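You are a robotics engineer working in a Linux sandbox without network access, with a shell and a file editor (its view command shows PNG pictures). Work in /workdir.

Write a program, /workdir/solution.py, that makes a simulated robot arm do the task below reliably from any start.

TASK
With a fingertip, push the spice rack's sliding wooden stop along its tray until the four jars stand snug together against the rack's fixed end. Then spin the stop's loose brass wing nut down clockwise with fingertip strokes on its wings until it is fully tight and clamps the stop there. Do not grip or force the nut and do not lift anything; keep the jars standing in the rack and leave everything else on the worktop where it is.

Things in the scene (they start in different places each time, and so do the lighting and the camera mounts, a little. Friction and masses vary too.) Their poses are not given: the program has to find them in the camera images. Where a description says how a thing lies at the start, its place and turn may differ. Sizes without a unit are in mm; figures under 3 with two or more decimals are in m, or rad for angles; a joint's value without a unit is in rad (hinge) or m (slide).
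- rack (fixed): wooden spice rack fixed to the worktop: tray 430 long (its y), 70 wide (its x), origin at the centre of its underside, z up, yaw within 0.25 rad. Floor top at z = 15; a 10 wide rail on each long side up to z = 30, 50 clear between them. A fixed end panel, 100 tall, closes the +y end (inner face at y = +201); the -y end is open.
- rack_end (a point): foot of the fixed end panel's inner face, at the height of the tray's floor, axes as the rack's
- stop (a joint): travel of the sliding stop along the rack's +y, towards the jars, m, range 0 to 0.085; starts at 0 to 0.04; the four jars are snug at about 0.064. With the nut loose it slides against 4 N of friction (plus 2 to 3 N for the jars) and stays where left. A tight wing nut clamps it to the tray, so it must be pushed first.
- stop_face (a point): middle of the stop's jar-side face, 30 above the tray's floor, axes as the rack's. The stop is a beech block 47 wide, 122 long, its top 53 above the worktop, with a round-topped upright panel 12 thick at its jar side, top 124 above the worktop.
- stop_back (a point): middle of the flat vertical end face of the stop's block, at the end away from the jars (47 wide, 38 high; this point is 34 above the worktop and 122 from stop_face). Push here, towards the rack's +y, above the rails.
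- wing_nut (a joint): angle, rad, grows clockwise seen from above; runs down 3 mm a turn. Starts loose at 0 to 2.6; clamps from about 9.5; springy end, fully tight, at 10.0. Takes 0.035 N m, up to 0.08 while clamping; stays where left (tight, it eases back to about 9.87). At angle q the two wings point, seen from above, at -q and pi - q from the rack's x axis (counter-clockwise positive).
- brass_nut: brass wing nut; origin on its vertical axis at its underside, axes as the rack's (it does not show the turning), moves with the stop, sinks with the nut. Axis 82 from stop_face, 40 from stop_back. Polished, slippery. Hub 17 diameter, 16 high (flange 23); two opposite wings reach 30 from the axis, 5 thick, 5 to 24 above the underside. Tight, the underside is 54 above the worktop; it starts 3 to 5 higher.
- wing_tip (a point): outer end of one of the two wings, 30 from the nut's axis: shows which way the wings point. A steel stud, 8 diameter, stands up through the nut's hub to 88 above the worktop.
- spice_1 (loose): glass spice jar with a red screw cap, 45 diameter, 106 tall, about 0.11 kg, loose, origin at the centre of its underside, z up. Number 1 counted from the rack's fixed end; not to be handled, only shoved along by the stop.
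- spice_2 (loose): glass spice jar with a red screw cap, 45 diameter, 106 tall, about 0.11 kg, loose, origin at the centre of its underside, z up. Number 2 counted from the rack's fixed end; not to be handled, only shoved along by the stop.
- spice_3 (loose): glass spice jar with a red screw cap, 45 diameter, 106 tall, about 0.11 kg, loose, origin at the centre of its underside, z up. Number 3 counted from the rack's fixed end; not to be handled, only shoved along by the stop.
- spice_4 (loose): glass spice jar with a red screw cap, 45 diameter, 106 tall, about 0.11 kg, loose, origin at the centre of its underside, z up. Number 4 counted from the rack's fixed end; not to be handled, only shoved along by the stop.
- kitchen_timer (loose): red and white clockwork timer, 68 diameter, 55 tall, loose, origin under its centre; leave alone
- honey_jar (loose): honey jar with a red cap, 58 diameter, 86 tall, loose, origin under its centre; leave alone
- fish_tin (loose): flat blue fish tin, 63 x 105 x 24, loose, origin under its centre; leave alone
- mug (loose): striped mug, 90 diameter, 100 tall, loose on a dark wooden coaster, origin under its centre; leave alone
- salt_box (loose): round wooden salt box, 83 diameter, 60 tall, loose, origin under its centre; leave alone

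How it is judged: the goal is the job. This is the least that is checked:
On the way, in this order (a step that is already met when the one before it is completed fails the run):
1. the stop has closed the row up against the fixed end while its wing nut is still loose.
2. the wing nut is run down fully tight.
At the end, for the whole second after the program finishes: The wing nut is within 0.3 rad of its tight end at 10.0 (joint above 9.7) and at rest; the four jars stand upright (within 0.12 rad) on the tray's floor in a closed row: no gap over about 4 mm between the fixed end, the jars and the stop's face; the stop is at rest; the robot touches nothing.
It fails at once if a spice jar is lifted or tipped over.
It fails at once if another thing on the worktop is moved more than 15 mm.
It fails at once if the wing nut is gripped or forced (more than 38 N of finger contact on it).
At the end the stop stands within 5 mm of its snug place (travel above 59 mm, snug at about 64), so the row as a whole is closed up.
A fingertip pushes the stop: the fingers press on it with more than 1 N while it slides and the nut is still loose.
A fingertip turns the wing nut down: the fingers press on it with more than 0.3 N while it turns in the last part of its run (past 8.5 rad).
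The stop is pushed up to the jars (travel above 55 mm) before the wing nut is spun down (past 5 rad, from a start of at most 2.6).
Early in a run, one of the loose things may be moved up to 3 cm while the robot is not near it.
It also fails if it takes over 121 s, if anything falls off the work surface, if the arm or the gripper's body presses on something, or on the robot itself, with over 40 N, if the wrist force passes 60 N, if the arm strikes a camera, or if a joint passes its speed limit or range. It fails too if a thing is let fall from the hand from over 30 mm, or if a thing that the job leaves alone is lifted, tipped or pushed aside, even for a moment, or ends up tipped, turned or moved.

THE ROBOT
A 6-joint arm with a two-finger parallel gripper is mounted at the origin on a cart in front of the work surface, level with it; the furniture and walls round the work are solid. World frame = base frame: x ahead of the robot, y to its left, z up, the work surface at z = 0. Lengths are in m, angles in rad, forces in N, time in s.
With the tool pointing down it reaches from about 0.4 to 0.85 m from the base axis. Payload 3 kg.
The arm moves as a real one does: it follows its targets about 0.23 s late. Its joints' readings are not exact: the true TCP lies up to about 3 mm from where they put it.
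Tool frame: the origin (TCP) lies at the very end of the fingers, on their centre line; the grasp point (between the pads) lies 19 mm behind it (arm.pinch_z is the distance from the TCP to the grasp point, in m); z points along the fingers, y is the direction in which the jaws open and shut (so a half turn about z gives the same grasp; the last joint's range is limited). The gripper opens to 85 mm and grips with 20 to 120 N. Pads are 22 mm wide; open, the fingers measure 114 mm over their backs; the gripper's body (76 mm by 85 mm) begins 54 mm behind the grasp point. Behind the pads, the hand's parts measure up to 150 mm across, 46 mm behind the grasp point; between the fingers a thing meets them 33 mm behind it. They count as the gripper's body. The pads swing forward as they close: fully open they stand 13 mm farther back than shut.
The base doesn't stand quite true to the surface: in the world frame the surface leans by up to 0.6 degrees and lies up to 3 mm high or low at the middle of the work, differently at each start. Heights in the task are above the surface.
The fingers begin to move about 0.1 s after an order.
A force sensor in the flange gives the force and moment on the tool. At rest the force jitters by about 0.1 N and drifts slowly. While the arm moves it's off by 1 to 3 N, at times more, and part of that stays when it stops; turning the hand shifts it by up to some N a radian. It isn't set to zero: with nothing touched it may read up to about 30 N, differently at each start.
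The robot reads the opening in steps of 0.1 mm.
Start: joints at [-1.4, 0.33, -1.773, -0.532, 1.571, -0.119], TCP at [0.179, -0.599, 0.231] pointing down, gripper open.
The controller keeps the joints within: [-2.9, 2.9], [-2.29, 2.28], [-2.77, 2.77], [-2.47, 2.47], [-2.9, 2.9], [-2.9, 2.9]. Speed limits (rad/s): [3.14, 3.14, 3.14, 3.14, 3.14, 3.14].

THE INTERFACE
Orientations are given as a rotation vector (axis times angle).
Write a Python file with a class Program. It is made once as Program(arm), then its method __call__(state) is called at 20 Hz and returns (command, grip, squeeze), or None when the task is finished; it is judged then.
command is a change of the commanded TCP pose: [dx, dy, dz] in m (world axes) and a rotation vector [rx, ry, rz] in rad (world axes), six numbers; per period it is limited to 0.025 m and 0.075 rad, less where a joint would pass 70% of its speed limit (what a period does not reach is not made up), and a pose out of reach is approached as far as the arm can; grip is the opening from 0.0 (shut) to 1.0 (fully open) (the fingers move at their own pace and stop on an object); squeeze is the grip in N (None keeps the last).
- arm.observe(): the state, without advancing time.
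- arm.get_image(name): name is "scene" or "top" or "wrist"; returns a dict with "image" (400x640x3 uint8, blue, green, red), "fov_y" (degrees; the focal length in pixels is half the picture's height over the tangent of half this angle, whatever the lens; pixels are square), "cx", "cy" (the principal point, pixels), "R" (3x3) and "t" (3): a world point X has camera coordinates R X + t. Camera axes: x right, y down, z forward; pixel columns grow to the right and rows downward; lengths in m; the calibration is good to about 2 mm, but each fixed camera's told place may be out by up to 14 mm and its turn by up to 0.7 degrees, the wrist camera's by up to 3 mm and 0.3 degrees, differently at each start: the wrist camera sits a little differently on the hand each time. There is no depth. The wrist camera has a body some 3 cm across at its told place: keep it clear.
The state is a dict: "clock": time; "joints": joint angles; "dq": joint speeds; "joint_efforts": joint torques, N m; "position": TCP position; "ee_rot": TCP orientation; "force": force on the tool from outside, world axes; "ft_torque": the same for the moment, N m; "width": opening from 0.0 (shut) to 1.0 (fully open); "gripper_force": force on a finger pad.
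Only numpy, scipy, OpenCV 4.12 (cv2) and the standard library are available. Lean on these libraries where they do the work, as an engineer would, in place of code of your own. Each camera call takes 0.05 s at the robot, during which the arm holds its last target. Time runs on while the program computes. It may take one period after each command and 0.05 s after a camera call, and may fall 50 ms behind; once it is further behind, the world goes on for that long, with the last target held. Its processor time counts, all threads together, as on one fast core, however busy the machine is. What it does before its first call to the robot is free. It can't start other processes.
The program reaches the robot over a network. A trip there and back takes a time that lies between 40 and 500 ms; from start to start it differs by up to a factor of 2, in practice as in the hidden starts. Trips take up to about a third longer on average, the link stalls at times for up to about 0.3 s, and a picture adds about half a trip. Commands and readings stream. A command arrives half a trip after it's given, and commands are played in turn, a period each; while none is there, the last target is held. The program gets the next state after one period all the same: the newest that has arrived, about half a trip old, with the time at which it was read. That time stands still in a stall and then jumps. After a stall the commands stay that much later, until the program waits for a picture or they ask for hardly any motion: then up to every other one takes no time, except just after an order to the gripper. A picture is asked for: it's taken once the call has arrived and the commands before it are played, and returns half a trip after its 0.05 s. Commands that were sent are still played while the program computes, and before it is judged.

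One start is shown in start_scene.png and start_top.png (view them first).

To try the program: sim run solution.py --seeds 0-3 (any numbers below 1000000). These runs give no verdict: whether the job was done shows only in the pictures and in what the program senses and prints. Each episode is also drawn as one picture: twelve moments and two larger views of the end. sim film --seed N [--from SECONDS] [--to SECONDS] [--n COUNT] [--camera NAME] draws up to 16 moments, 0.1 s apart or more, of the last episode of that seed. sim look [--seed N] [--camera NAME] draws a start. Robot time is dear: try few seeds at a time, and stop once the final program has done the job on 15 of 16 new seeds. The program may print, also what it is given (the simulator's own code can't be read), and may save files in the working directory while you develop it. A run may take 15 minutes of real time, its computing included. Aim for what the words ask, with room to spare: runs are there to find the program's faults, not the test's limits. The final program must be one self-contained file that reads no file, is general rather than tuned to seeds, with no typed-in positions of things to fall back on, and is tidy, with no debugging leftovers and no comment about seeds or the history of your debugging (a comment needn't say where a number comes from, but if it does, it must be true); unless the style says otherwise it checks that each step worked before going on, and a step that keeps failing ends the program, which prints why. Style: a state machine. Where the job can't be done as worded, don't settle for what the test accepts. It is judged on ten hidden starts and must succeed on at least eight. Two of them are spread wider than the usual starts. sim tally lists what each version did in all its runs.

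View /workdir/start_scene.png

View /workdir/start_top.png

```bash
cd /workdir; ls -la; sim --help; sim run --help; sim look --help; sim film --help; nproc; python3 -V
```

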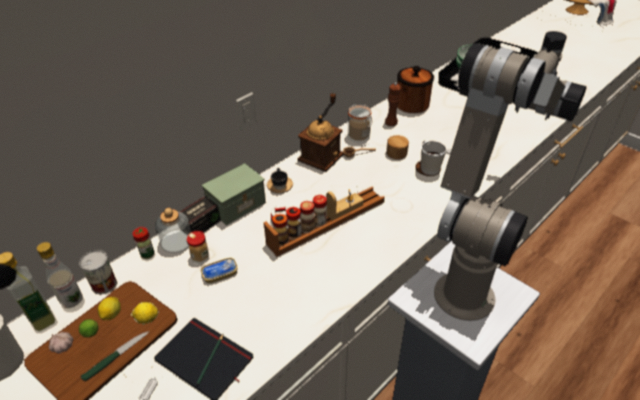

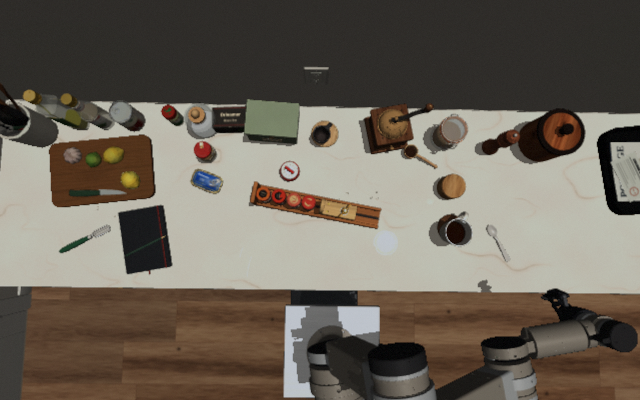

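```text
total 704
drwxr-xr-x  3 agent agent   4096 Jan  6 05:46 .
drwxr-xr-x 23 root  root    4096 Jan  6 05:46 ..
drwxr-xr-x  2 agent agent   4096 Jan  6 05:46 pics
-rw-r--r--  1 agent agent 366792 Jan  1  1970 start_scene.png
-rw-r--r--  1 agent agent 336508 Jan  1  1970 start_top.png
usage: sim [-h] {run,look,film,tally} ...

positional arguments:
  {run,look,film,tally}

options:
  -h, --help            show this help message and exit
usage: sim run [-h] [--seeds SEEDS] [--film] program

positional arguments:
  program

options:
  -h, --help     show this help message and exit
  --seeds SEEDS
  --film
usage: sim look [-h] [--seed SEED] [--camera CAMERA]

options:
  -h, --help       show this help message and exit
  --seed SEED
  --camera CAMERA
usage: sim film [-h] [--seed SEED] [--from START] [--to STOP] [--n N]
                [--camera CAMERA]

options:
  -h, --help       show this help message and exit
  --seed SEED
  --from START
  --to STOP
  --n N
  --camera CAMERA
4
Python 3.13.15
```

```bash
cd /workdir; for s in 0 1 2 3 4 5; do sim look --seed $s --camera top; done; sim look --seed 0 --camera wrist; sim look --seed 0 --camera scene; ls pics; sim tally; python3 -c "import matplotlib; print(matplotlib.__version__)"; pip list 2>/dev/null
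```

```text
picture: /workdir/pics/look_1.png
picture: /workdir/pics/look_2.png
picture: /workdir/pics/look_3.png
picture: /workdir/pics/look_4.png
picture: /workdir/pics/look_5.png
picture: /workdir/pics/look_6.png
picture: /workdir/pics/look_7.png
picture: /workdir/pics/look_8.png
look_1.png
look_2.png
look_3.png
look_4.png
look_5.png
look_6.png
look_7.png
look_8.png
no runs yet
Traceback (most recent call last):
  File "<string>", line 1, in <module>
    import matplotlib; print(matplotlib.__version__)
    ^^^^^^^^^^^^^^^^^
ModuleNotFoundError: No module named 'matplotlib'
```

```bash
cd /workdir; python3 -c "
import cv2,numpy as np
ims=[cv2.imread(f'pics/look_{i}.png') for i in range(1,9)]
print([i.shape for i in ims])
c=[cv2.resize(i[90:300,160:480],None,fx=2.4,fy=2.4,interpolation=cv2.INTER_CUBIC) for i in ims[:6]]
cv2.imwrite('m.png',np.vstack([np.hstack(c[i:i+2]) for i in (0,2,4)]))
cv2.imwrite('m2.png',np.hstack(ims[6:]))
"
```

View /workdir/m.png

View /workdir/m2.png

```text
[(400, 640, 3), (400, 640, 3), (400, 640, 3), (400, 640, 3), (400, 640, 3), (400, 640, 3), (400, 640, 3), (400, 640, 3)]
```

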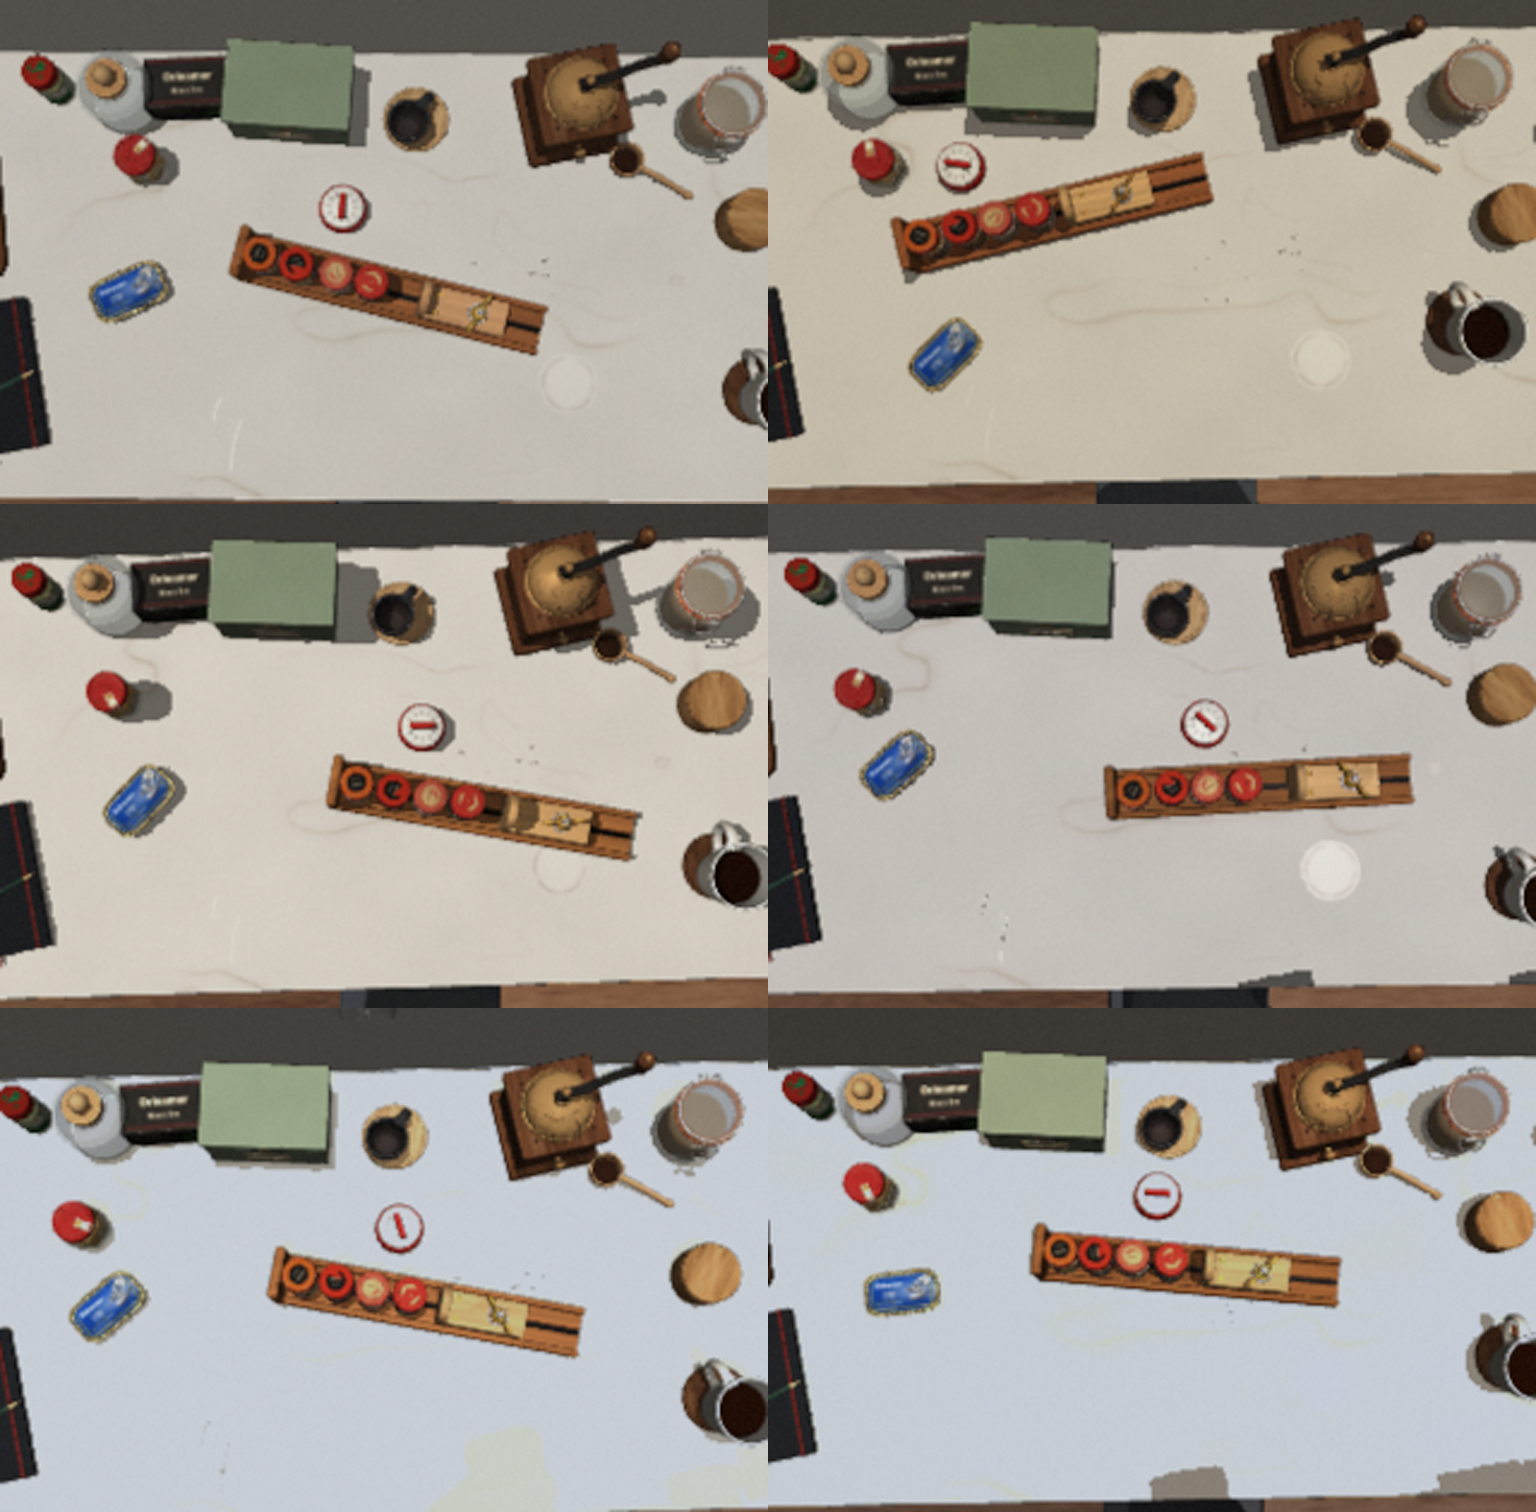

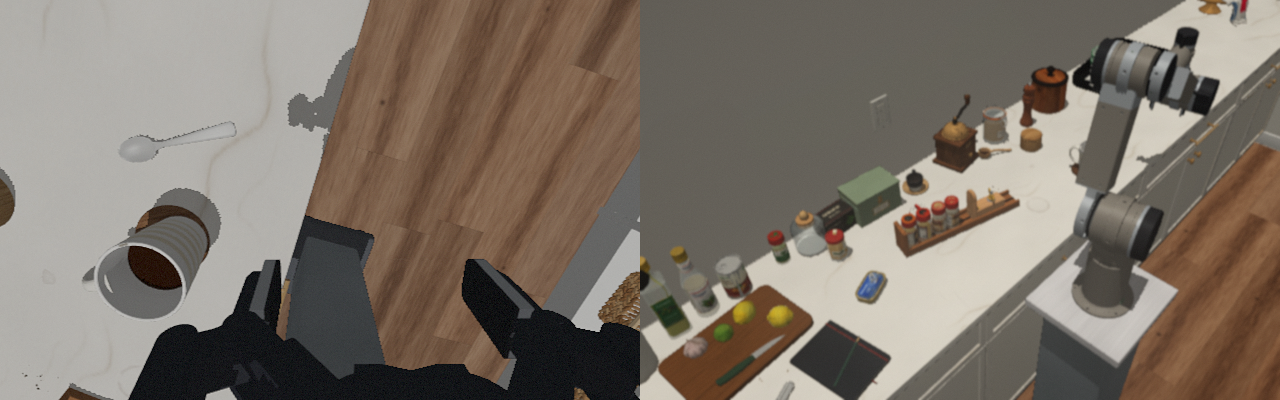

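```bash
cd /workdir; mkdir -p data; cat > probe0.py <<'E'
import numpy as np, cv2, pickle, time
from scipy.spatial.transform import Rotation as Ro
np.set_printoptions(precision=4,suppress=True,linewidth=150)
class Program:
    def __init__(s,arm):
        s.arm=arm; s.k=0
        print([a for a in dir(arm) if not a.startswith('_')], arm.pinch_z)
    def __call__(s,st):
        s.k+=1
        if s.k==1:
            print(st)
            d={}
            for n in ('top','scene','wrist'):
                im=s.arm.get_image(n); d[n]=im
                print(n,{k:v for k,v in im.items() if k!='image'}, -np.array(im['R']).T@im['t'], s.arm.observe()['clock'])
            Rt=Ro.from_rotvec(st['ee_rot']).as_matrix()
            print(Rt)
            R=np.array(im['R']);C=-R.T@im['t']
            print('cam in tool',Rt.T@(C-st['position']),Rt.T@R.T)
            pickle.dump(d,open('data/p0.pkl','wb'))
        print(st['clock'],st['width'],st['force'])
        if s.k>25:
            cv2.imwrite('data/closed.png',s.arm.get_image('wrist')['image'])
            return None
        return [0]*6,0.0,20
E
sim run probe0.py --seeds 0
```

```text
seed 0: ran (4.16 s)
  peaks (forces smoothed over 0.04 s; joint_speed as a share of its limit): {'wrist_N': 0.09, 'joint_speed': 0.0}
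  printed:
    ['PlanningError', 'get_image', 'observe', 'pinch_z'] 0.0187
    {'clock': 0.0, 'joints': array([-1.4   ,  0.3304, -1.7733, -0.5317,  1.5708, -0.119 ]), 'dq': array([ 0.0014, -0.001 , -0.0033, -0.0009, -0.002 ,  0.    ]), 'joint_efforts': array([ -0.0579, -49.1355,  23.0367,  -5.6576,  -0.0001,   0.0052]), 'position': array([ 0.1786, -0.5987,  0.2307]), 'ee_rot': array([-2.5183,  1.8769,  0.0013]), 'force': array([  4.3104,   7.6537, -12.7796]), 'ft_torque': array([ 0.2605, -0.0233,  0.0754]), 'gripper_force': 0.0, 'width': 0.9998126463700234}
    top {'fov_y': 52.31958577873113, 'cx': 319.1875583882193, 'cy': 199.84139903086958, 'R': array([[-0.003 , -1.    , -0.0044],
           [-0.9955,  0.0034, -0.0946],
           [ 0.0946,  0.0041, -0.9955]]), 't': array([0.0827, 0.5355, 1.3426])} [0.4063 0.0754 1.3875] 0.2667
    scene {'fov_y': 41.81165063406601, 'cx': 320.5357450998561, 'cy': 204.1503056045824, 'R': array([[-0.7262, -0.687 , -0.0249],
           [-0.4496,  0.5021, -0.7388],
           [ 0.5201, -0.5254, -0.6735]]), 't': array([0.387 , 0.2427, 1.484 ])} [-0.3816  0.9236  1.1884] 0.7
    wrist {'fov_y': 64.67318887783017, 'cx': 318.04045090067564, 'cy': 194.31265391761073, 'R': array([[-0.9585, -0.2852, -0.    ],
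           [-0.2705,  0.9089,  0.3175],
           [-0.0905,  0.3043, -0.9483]]), 't': array([0.024 , 0.551 , 0.5777])} [ 0.2243 -0.6697  0.3729] 1.0667
    [[ 0.2858 -0.9583 -0.0002]
     [-0.9583 -0.2858  0.0012]
     [-0.0012 -0.0001 -1.    ]]
    cam in tool [ 0.081  -0.0235 -0.1423] [[-0.0006 -0.9486 -0.3164]
     [ 1.     -0.0006 -0.0001]
     [-0.0001 -0.3164  0.9486]]
    0.0 0.9998126463700234 [  4.3104   7.6537 -12.7796]
    1.1167 0.9998126463700234 [  4.2686   7.7679 -12.7929]
    1.2167 0.9998126463700234 [  4.3396   7.6143 -12.7957]
    1.2583 0.9998126463700234 [  4.46     7.5495 -12.7427]
    1.3083 0.9998126463700234 [  4.3729   7.6301 -12.5065]
    1.3583 0.9998126463700234 [  4.2989   7.4238 -12.8209]
    1.4 0.9998126463700234 [  4.4743   7.6162 -12.8669]
    1.4417 0.9998126463700234 [  4.2087   7.5279 -12.9713]
    1.4833 0.947447306791569 [  4.1744   7.5148 -12.7589]
    1.525 0.8841217798594848 [  4.1814   7.4733 -12.6819]
    1.6 0.7623419203747072 [  4.2835   7.8508 -13.0382]
    1.65 0.6770960187353628 [  4.428    7.8934 -12.7356]
    1.675 0.633255269320843 [  4.2958   7.5701 -12.6744]
    1.725 0.5443559718969554 [  4.3344   7.7329 -12.8941]
    1.8167 0.37751756440281026 [  4.5275   7.5175 -12.8814]
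    1.8333 0.3458548009367681 [  4.4266   7.4991 -13.0201]
    1.875 0.2679156908665105 [  4.2322   7.6761 -12.7397]
    1.925 0.17414519906323184 [  4.7635   7.701  -12.9579]
    1.975 0.08402810304449647 [  4.4769   7.4268 -12.8479]
    2.05 0.001217798594847775 [  4.4334   7.4228 -13.0272]
    2.1 0.0 [  4.5155   7.5693 -12.8507]
    2.1667 0.0 [  4.36     7.6641 -12.8842]
    2.2167 0.0 [  4.4229   7.6974 -12.9374]
    2.2667 0.0 [  4.424    7.5129 -12.7484]
    2.275 0.0 [  4.3788   7.9762 -12.9171]
    2.325 0.0 [  4.4772   7.5084 -13.037 ]
seed 0 drawn, picture: /workdir/pics/film_1_0.png
1 run
```

```bash
cd /workdir; cat > common.py <<'E'
import numpy as np, cv2, pickle, time
from scipy.spatial.transform import Rotation as Ro
np.set_printoptions(precision=4,suppress=True,linewidth=150)
def Kof(v):
    f=v['image'].shape[0]/2/np.tan(np.radians(v['fov_y'])/2)
    return np.array([[f,0,v['cx']],[0,f,v['cy']],[0,0,1]])
def rect(v,origin,ex,ey,size):
    R=np.array(v['R']);t=np.array(v['t'])
    H=Kof(v)@np.column_stack([R@ex,R@ey,R@origin+t])
    return cv2.warpPerspective(v['image'],H,size,flags=cv2.INTER_LINEAR|cv2.WARP_INVERSE_MAP)
def find_rack(v):
    s=0.004; x0,y0=0.2,-0.6
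    im=rect(v,np.array([x0,y0,0.03]),np.array([s,0,0]),np.array([0,s,0]),(190,300))
    hsv=cv2.cvtColor(im,cv2.COLOR_BGR2HSV)
    m=(((hsv[...,0]<30)|(hsv[...,0]>170))&(hsv[...,1]>90)&(hsv[...,2]>25)).astype(np.float32)
    gy,gx=np.mgrid[-65:66,-40:41]*s
    best=(-1,)
    for yaw in np.arange(-0.44,0.45,0.02):
        a=abs(gx*np.cos(yaw)+gy*np.sin(yaw));b=abs(-gx*np.sin(yaw)+gy*np.cos(yaw))
        i=(a<0.035)&(b<0.215);o=(a<0.055)&(b<0.235)&~i
        r=cv2.filter2D(m,-1,(i/i.sum()-o/o.sum()).astype(np.float32),borderType=cv2.BORDER_CONSTANT)
        _,mx,_,l=cv2.minMaxLoc(r)
        if mx>best[0]: best=(mx,x0+l[0]*s,y0+l[1]*s,yaw)
    return best
E
cat common.py > probe1.py; cat >> probe1.py <<'E'
def Rtool(yaw,tilt=0):
    return Ro.from_euler('z',yaw)*Ro.from_euler('y',-tilt)*Ro.from_euler('x',np.pi)
class Program:
    def __init__(s,arm):
        s.arm=arm; s.g=None; s.log=[]; s.ims=[]
    def __call__(s,st):
        s.st=st
        if s.g is None:
            s.p=np.array(st['position']); s.R=Ro.from_rotvec(st['ee_rot']); m=s.R.as_matrix(); s.yaw=np.arctan2(m[1,0],m[0,0]); s.g=s.run()
        s.log.append((st,s.p.copy()))
        try: return next(s.g),0.0,40
        except StopIteration:
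            pickle.dump((s.ims,s.log,s.rack),open('data/p1_%d.pkl'%(time.time()*10%1e7),'wb')); return None
    def step(s,p,yaw):
        R=Rtool(yaw); c=np.r_[p-s.p,(R*s.R.inv()).as_rotvec()]; s.p=p; s.R=R; s.yaw=yaw; return c
    def move(s,p,yaw,v=0.2):
        p0=s.p.copy();y0=s.yaw
        n=int(max(np.linalg.norm(p-p0)/v,abs(yaw-y0)/0.85,0.5)*20)
        for i in range(1,n+1):
            u=(1-np.cos(np.pi*i/n))/2
            yield s.step(p0+u*(p-p0),y0+u*(yaw-y0))
        for i in range(26): yield np.zeros(6)
        print(s.st['clock'],'err',s.st['position']-s.p,(Ro.from_rotvec(s.st['ee_rot'])*s.R.inv()).as_rotvec(),s.st['joints'],s.st['force'])
    def snap(s,n='wrist'):
        v=s.arm.get_image(n); v['st']=s.arm.observe(); s.ims.append(v); return v
    def run(s):
        sc,x,y,yaw=s.rack=find_rack(s.snap('top')); print(s.rack)
        W=lambda a,b,z:np.array([x+a*np.cos(yaw)-b*np.sin(yaw),y+a*np.sin(yaw)+b*np.cos(yaw),z])
        yield from s.move(W(0.0235,-0.15,0.24),yaw+np.pi/2); s.snap()
        yield from s.move(W(0.0235,-0.16,0.17),yaw+np.pi/2); s.snap()
        yield from s.move(W(0.0235,-0.17,0.115),yaw+np.pi/2); s.snap()
        yield from s.move(W(-0.02,-0.13,0.115),yaw+np.pi/2); s.snap()
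E
sim run probe1.py --seeds 0-2; ls data
```

```text
seed 0: ran (13.2 s, 0.12 s of it while the program computed)
  peaks (forces smoothed over 0.04 s; joint_speed as a share of its limit): {'wrist_N': 1.06, 'joint_speed': 0.25}
  printed:
    (0.9040651917457581, 0.496, 0.07200000000000006, np.float64(-0.25999999999999984))
    4.6917 err [ 0.     -0.0002  0.0006] [ 0.0012 -0.0005 -0.    ] [-0.3171 -0.0452 -2.1849 -0.569   1.5721 -1.6279] [ -0.7227  -1.3267 -13.5811]
    6.8667 err [ 0.0001 -0.0002  0.0006] [ 0.0012 -0.0005 -0.    ] [-0.3379  0.1148 -2.3109 -0.855   1.5721 -1.6487] [ -0.6927  -0.408  -12.9043]
    9.1417 err [ 0.     -0.0002  0.0006] [ 0.0012 -0.0005 -0.    ] [-0.3587  0.2893 -2.3768 -1.0954  1.5721 -1.6694] [ -0.5305  -0.9577 -12.475 ]
    11.3083 err [ 0.     -0.0002  0.0006] [ 0.0012 -0.0005 -0.    ] [-0.2772  0.2155 -2.4995 -1.1443  1.5721 -1.588 ] [ -0.5631  -1.4448 -13.2122]
seed 1: ran (14.01 s, 0.12 s of it while the program computed)
  peaks (forces smoothed over 0.04 s; joint_speed as a share of its limit): {'wrist_N': 1.22, 'joint_speed': 0.21}
  printed:
    (0.8970205783843994, 0.5640000000000001, 0.20800000000000007, np.float64(0.22000000000000058))
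    5.625 err [ 0.0001 -0.0002  0.0006] [0.0013 0.0001 0.0002] [-0.0128  0.3129 -1.763  -0.505   1.5721 -1.8038] [-2.9262 -1.6905 -2.485 ]
    7.8333 err [ 0.0002 -0.0002  0.0006] [0.0013 0.0001 0.0002] [-0.0285  0.43   -1.858  -0.7171  1.5721 -1.8195] [-3.025  -1.3878 -2.7087]
    10.025 err [ 0.0002 -0.0002  0.0006] [0.0013 0.0001 0.0002] [-0.0441  0.547  -1.901  -0.8771  1.5721 -1.835 ] [-3.1364 -1.4489 -2.669 ]
    12.2 err [ 0.0001 -0.0002  0.0005] [0.0013 0.0002 0.0002] [ 0.0037  0.4586 -2.0702 -0.9578  1.5721 -1.7873] [-2.4847 -2.3937 -4.1589]
seed 2: ran (13.21 s, 0.12 s of it while the program computed)
  peaks (forces smoothed over 0.04 s; joint_speed as a share of its limit): {'wrist_N': 1.2, 'joint_speed': 0.29}
  printed:
    (0.9280314445495605, 0.46, -0.06399999999999995, np.float64(-0.1999999999999998))
    4.7333 err [ 0.     -0.0002  0.0006] [ 0.0012 -0.0005 -0.0001] [-0.5935 -0.0015 -2.1423 -0.5696  1.5721 -1.9642] [ -1.7144  -1.128  -10.0237]
    7.0333 err [ 0.     -0.0003  0.0006] [ 0.0012 -0.0005 -0.0001] [-0.612   0.1604 -2.2539 -0.8432  1.5721 -1.9827] [ -1.8874  -0.9096 -10.9266]
    9.2583 err [ 0.     -0.0002  0.0006] [ 0.0012 -0.0005 -0.0001] [-0.6302  0.3297 -2.3057 -1.0643  1.5721 -2.0009] [ -1.7294  -1.5289 -11.0001]
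    11.4 err [ 0.     -0.0002  0.0005] [ 0.0013 -0.0004  0.    ] [-0.5895  0.2328 -2.4709 -1.1325  1.5721 -1.9603] [ -1.6654  -2.2532 -11.2452]
seed 0 drawn, picture: /workdir/pics/film_4_0.png
seed 1 drawn, picture: /workdir/pics/film_4_1.png
seed 2 drawn, picture: /workdir/pics/film_4_2.png
3 run
closed.png
p0.pkl
p1_2146305.pkl
p1_2146312.pkl
p1_2146314.pkl
```

```bash
cd /workdir; python3 -c "
import cv2,numpy as np,pickle,glob
rows=[]
for f in sorted(glob.glob('data/p1_*')):
    ims,log,r=pickle.load(open(f,'rb')); print(f,r)
    rows.append(np.hstack([ims[i]['image'] for i in (1,2,3)]))
cv2.imwrite('m.png',np.vstack(rows))
cv2.imwrite('m2.png',cv2.resize(ims[3]['image'],None,fx=2.5,fy=2.5,interpolation=cv2.INTER_CUBIC))
"
```

View /workdir/m.png

View /workdir/m2.png

```text
data/p1_2146305.pkl (0.9040651917457581, 0.496, 0.07200000000000006, np.float64(-0.25999999999999984))
data/p1_2146312.pkl (0.9280314445495605, 0.46, -0.06399999999999995, np.float64(-0.1999999999999998))
data/p1_2146314.pkl (0.8970205783843994, 0.5640000000000001, 0.20800000000000007, np.float64(0.22000000000000058))
```

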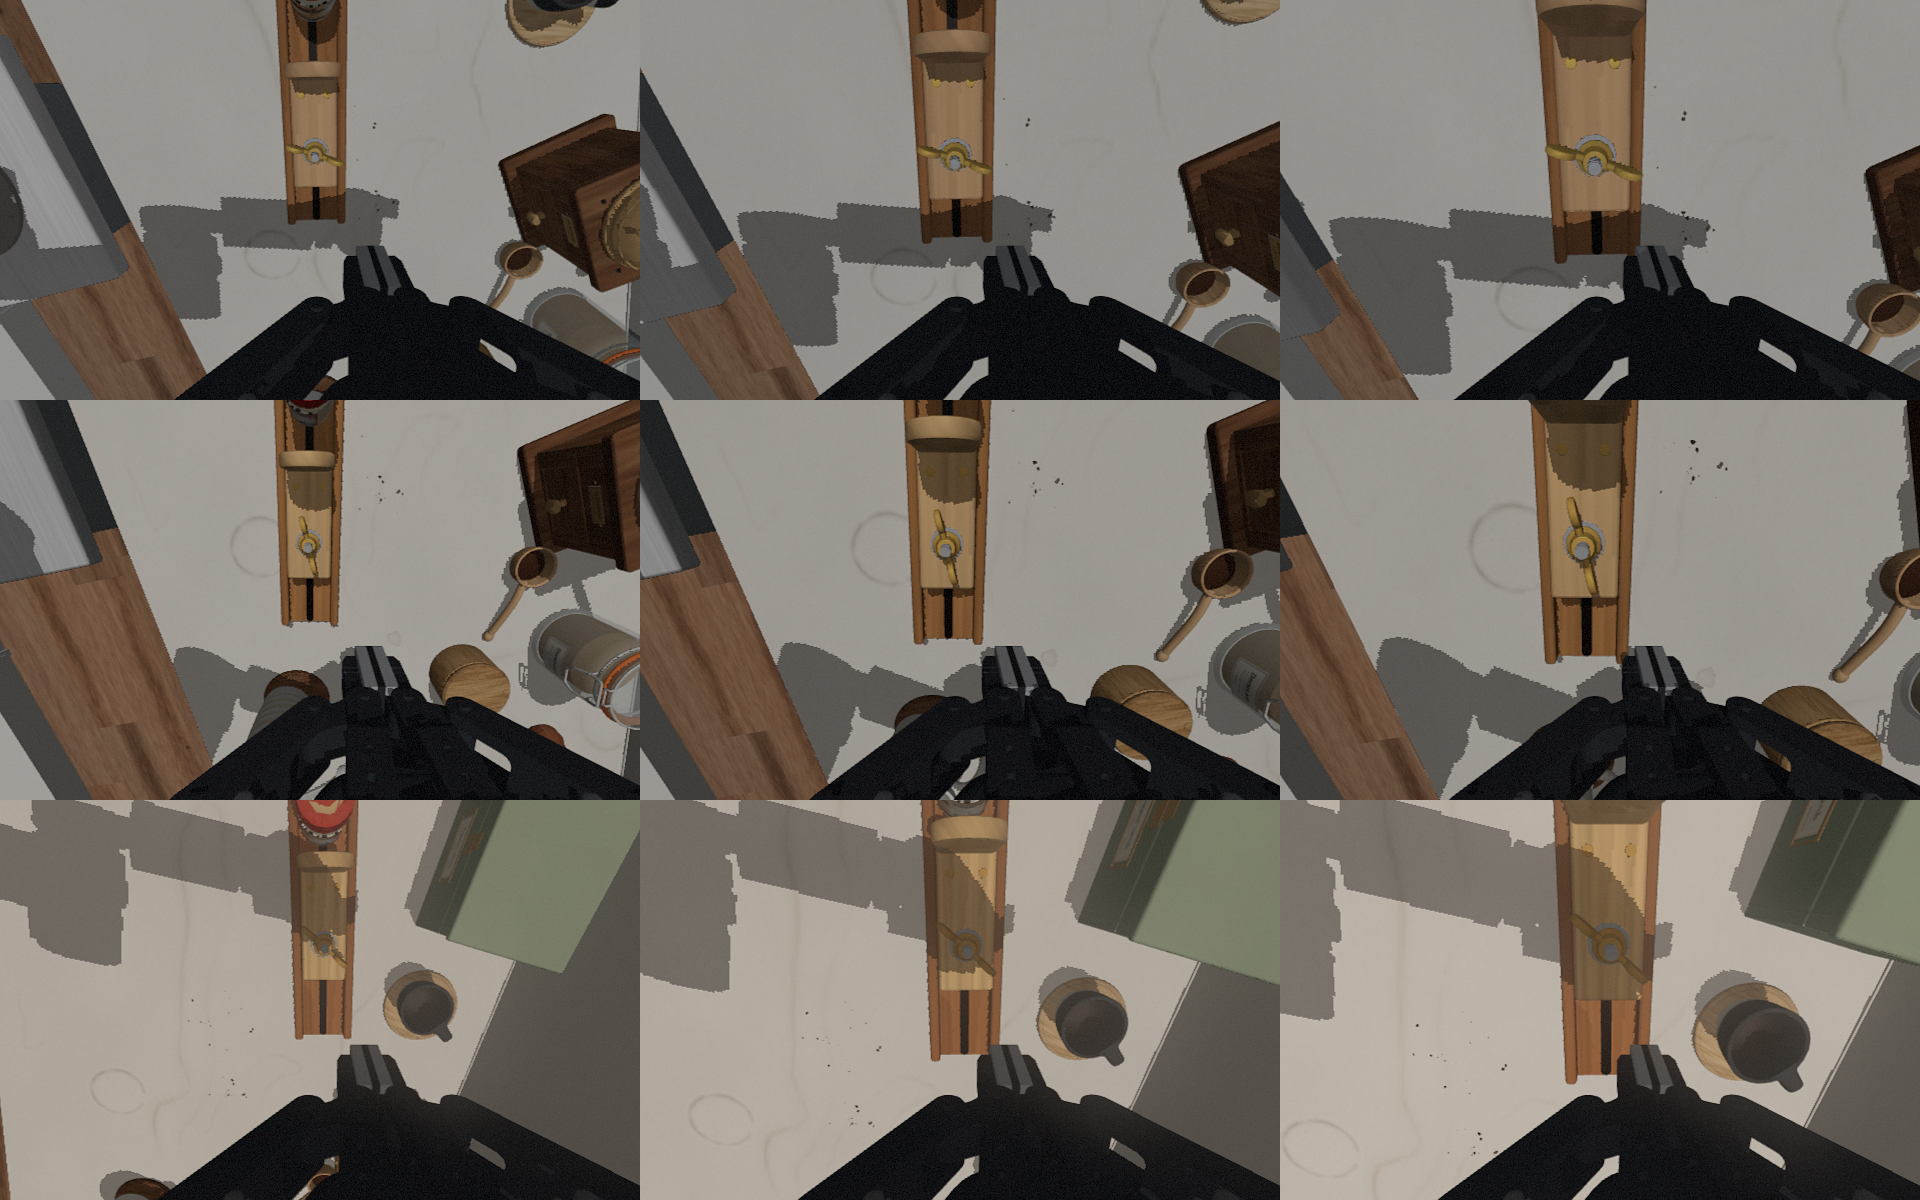

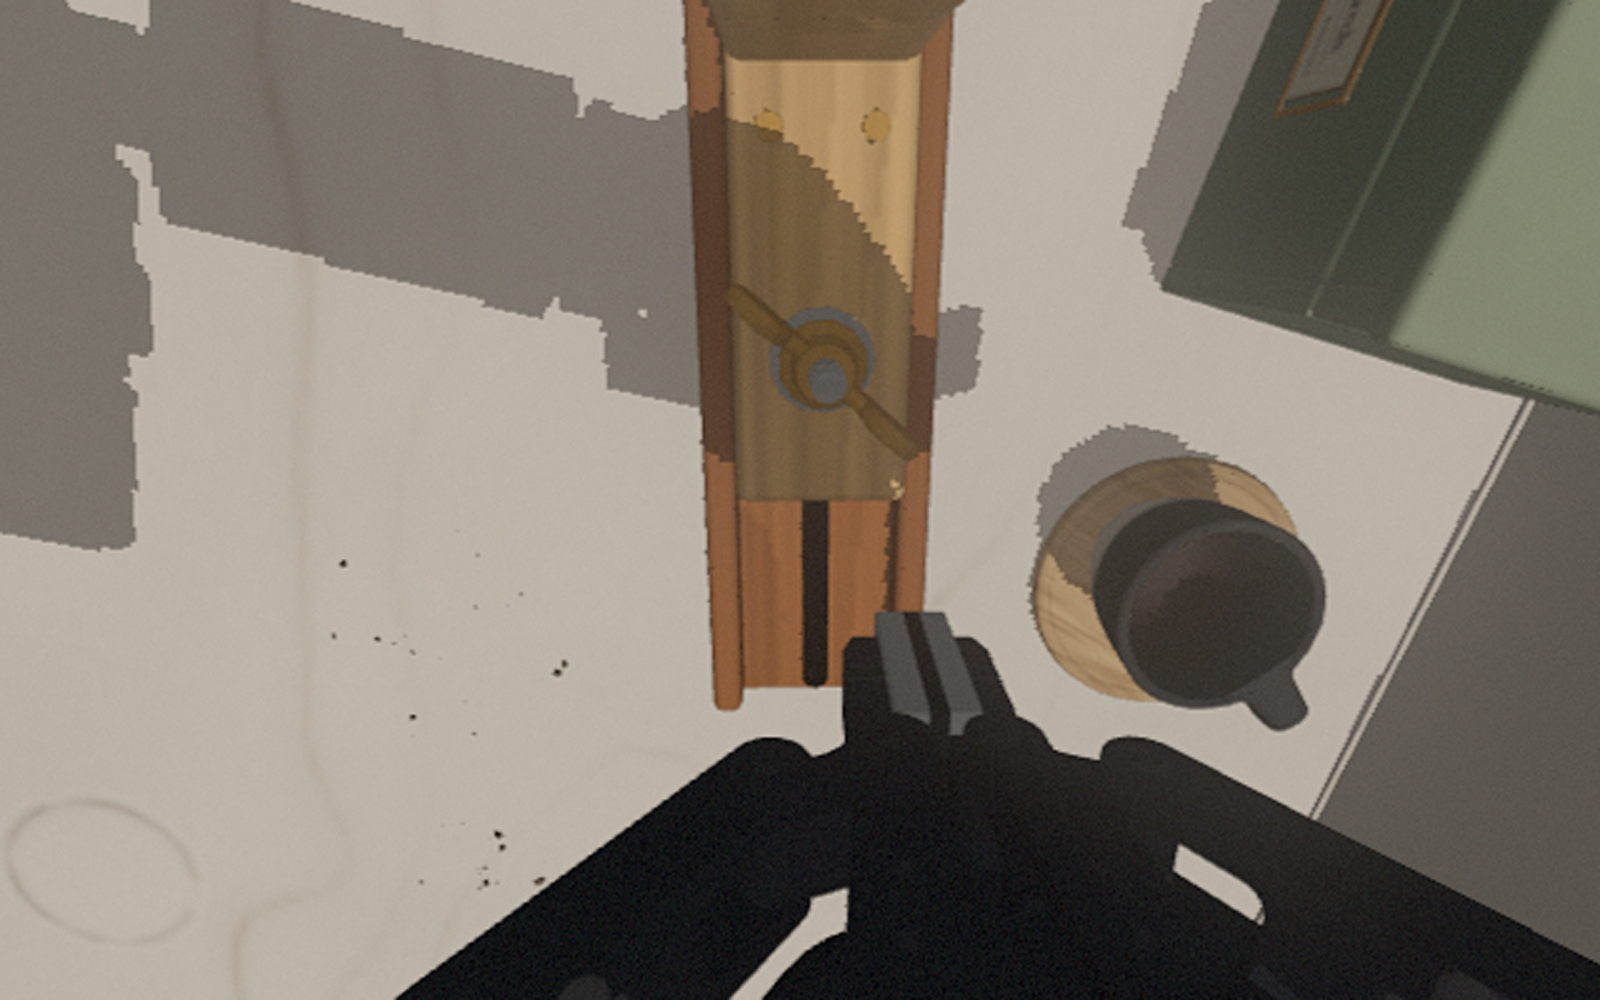

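```bash
cd /workdir; cat > an1.py <<'E'
from common import *
import glob
rows=[]
for f in sorted(glob.glob('data/p1_*')):
    ims,log,r=pickle.load(open(f,'rb'))
    v=ims[3]; im=cv2.GaussianBlur(v['image'].astype(np.float32),(0,0),0.7)+2
    L=np.log(im); b,g,r_=L[...,0],L[...,1],L[...,2]
    c=lambda a,lo,hi:cv2.cvtColor(np.clip((a-lo)/(hi-lo)*255,0,255).astype(np.uint8),cv2.COLOR_GRAY2BGR)
    t=[v['image'],c(g-b,-0.1,1.3),c(r_-g,-0.1,0.7),c((g-b)-(r_-g),-0.3,1.0)]
    rows.append(np.hstack([cv2.resize(x[20:300,230:410],None,fx=2,fy=2,interpolation=cv2.INTER_NEAREST) for x in t]))
    st=v['st'];Rt=Ro.from_rotvec(st['ee_rot']).as_matrix();R=np.array(v['R']);C=-R.T@v['t']
    print(v['fov_y'],v['cx'],v['cy'],Rt.T@(C-st['position']),(Rt.T@R.T).ravel())
    s=0.0001
    fi=rect(v,st['position']+Rt@np.array([0.011,-0.03,0.006]),Rt[:,1]*s,-Rt[:,2]*s,(600,560))
    fi=np.clip(fi*2.5,0,255).astype(np.uint8)
    cv2.line(fi,(300,0),(300,560),(0,255,0));
    for k in range(60,560,100): cv2.line(fi,(0,k),(600,k),(0,255,0))
    rows[-1]=np.hstack([rows[-1],fi])
cv2.imwrite('m.png',np.vstack(rows))
E
python3 an1.py
```

View /workdir/m.png

```text
64.67318887783017 318.04045090067564 194.31265391761073 [ 0.081  -0.0235 -0.1423] [-0.0006 -0.9486 -0.3164  1.     -0.0006 -0.0001 -0.0001 -0.3164  0.9486]
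64.67318887783017 318.04045090067564 194.31265391761073 [ 0.081  -0.0235 -0.1423] [-0.0006 -0.9486 -0.3164  1.     -0.0006 -0.0001 -0.0001 -0.3164  0.9486]
64.67318887783017 318.04045090067564 194.31265391761073 [ 0.081  -0.0235 -0.1423] [-0.0006 -0.9486 -0.3163  1.     -0.0006 -0.0001 -0.0001 -0.3163  0.9486]
```

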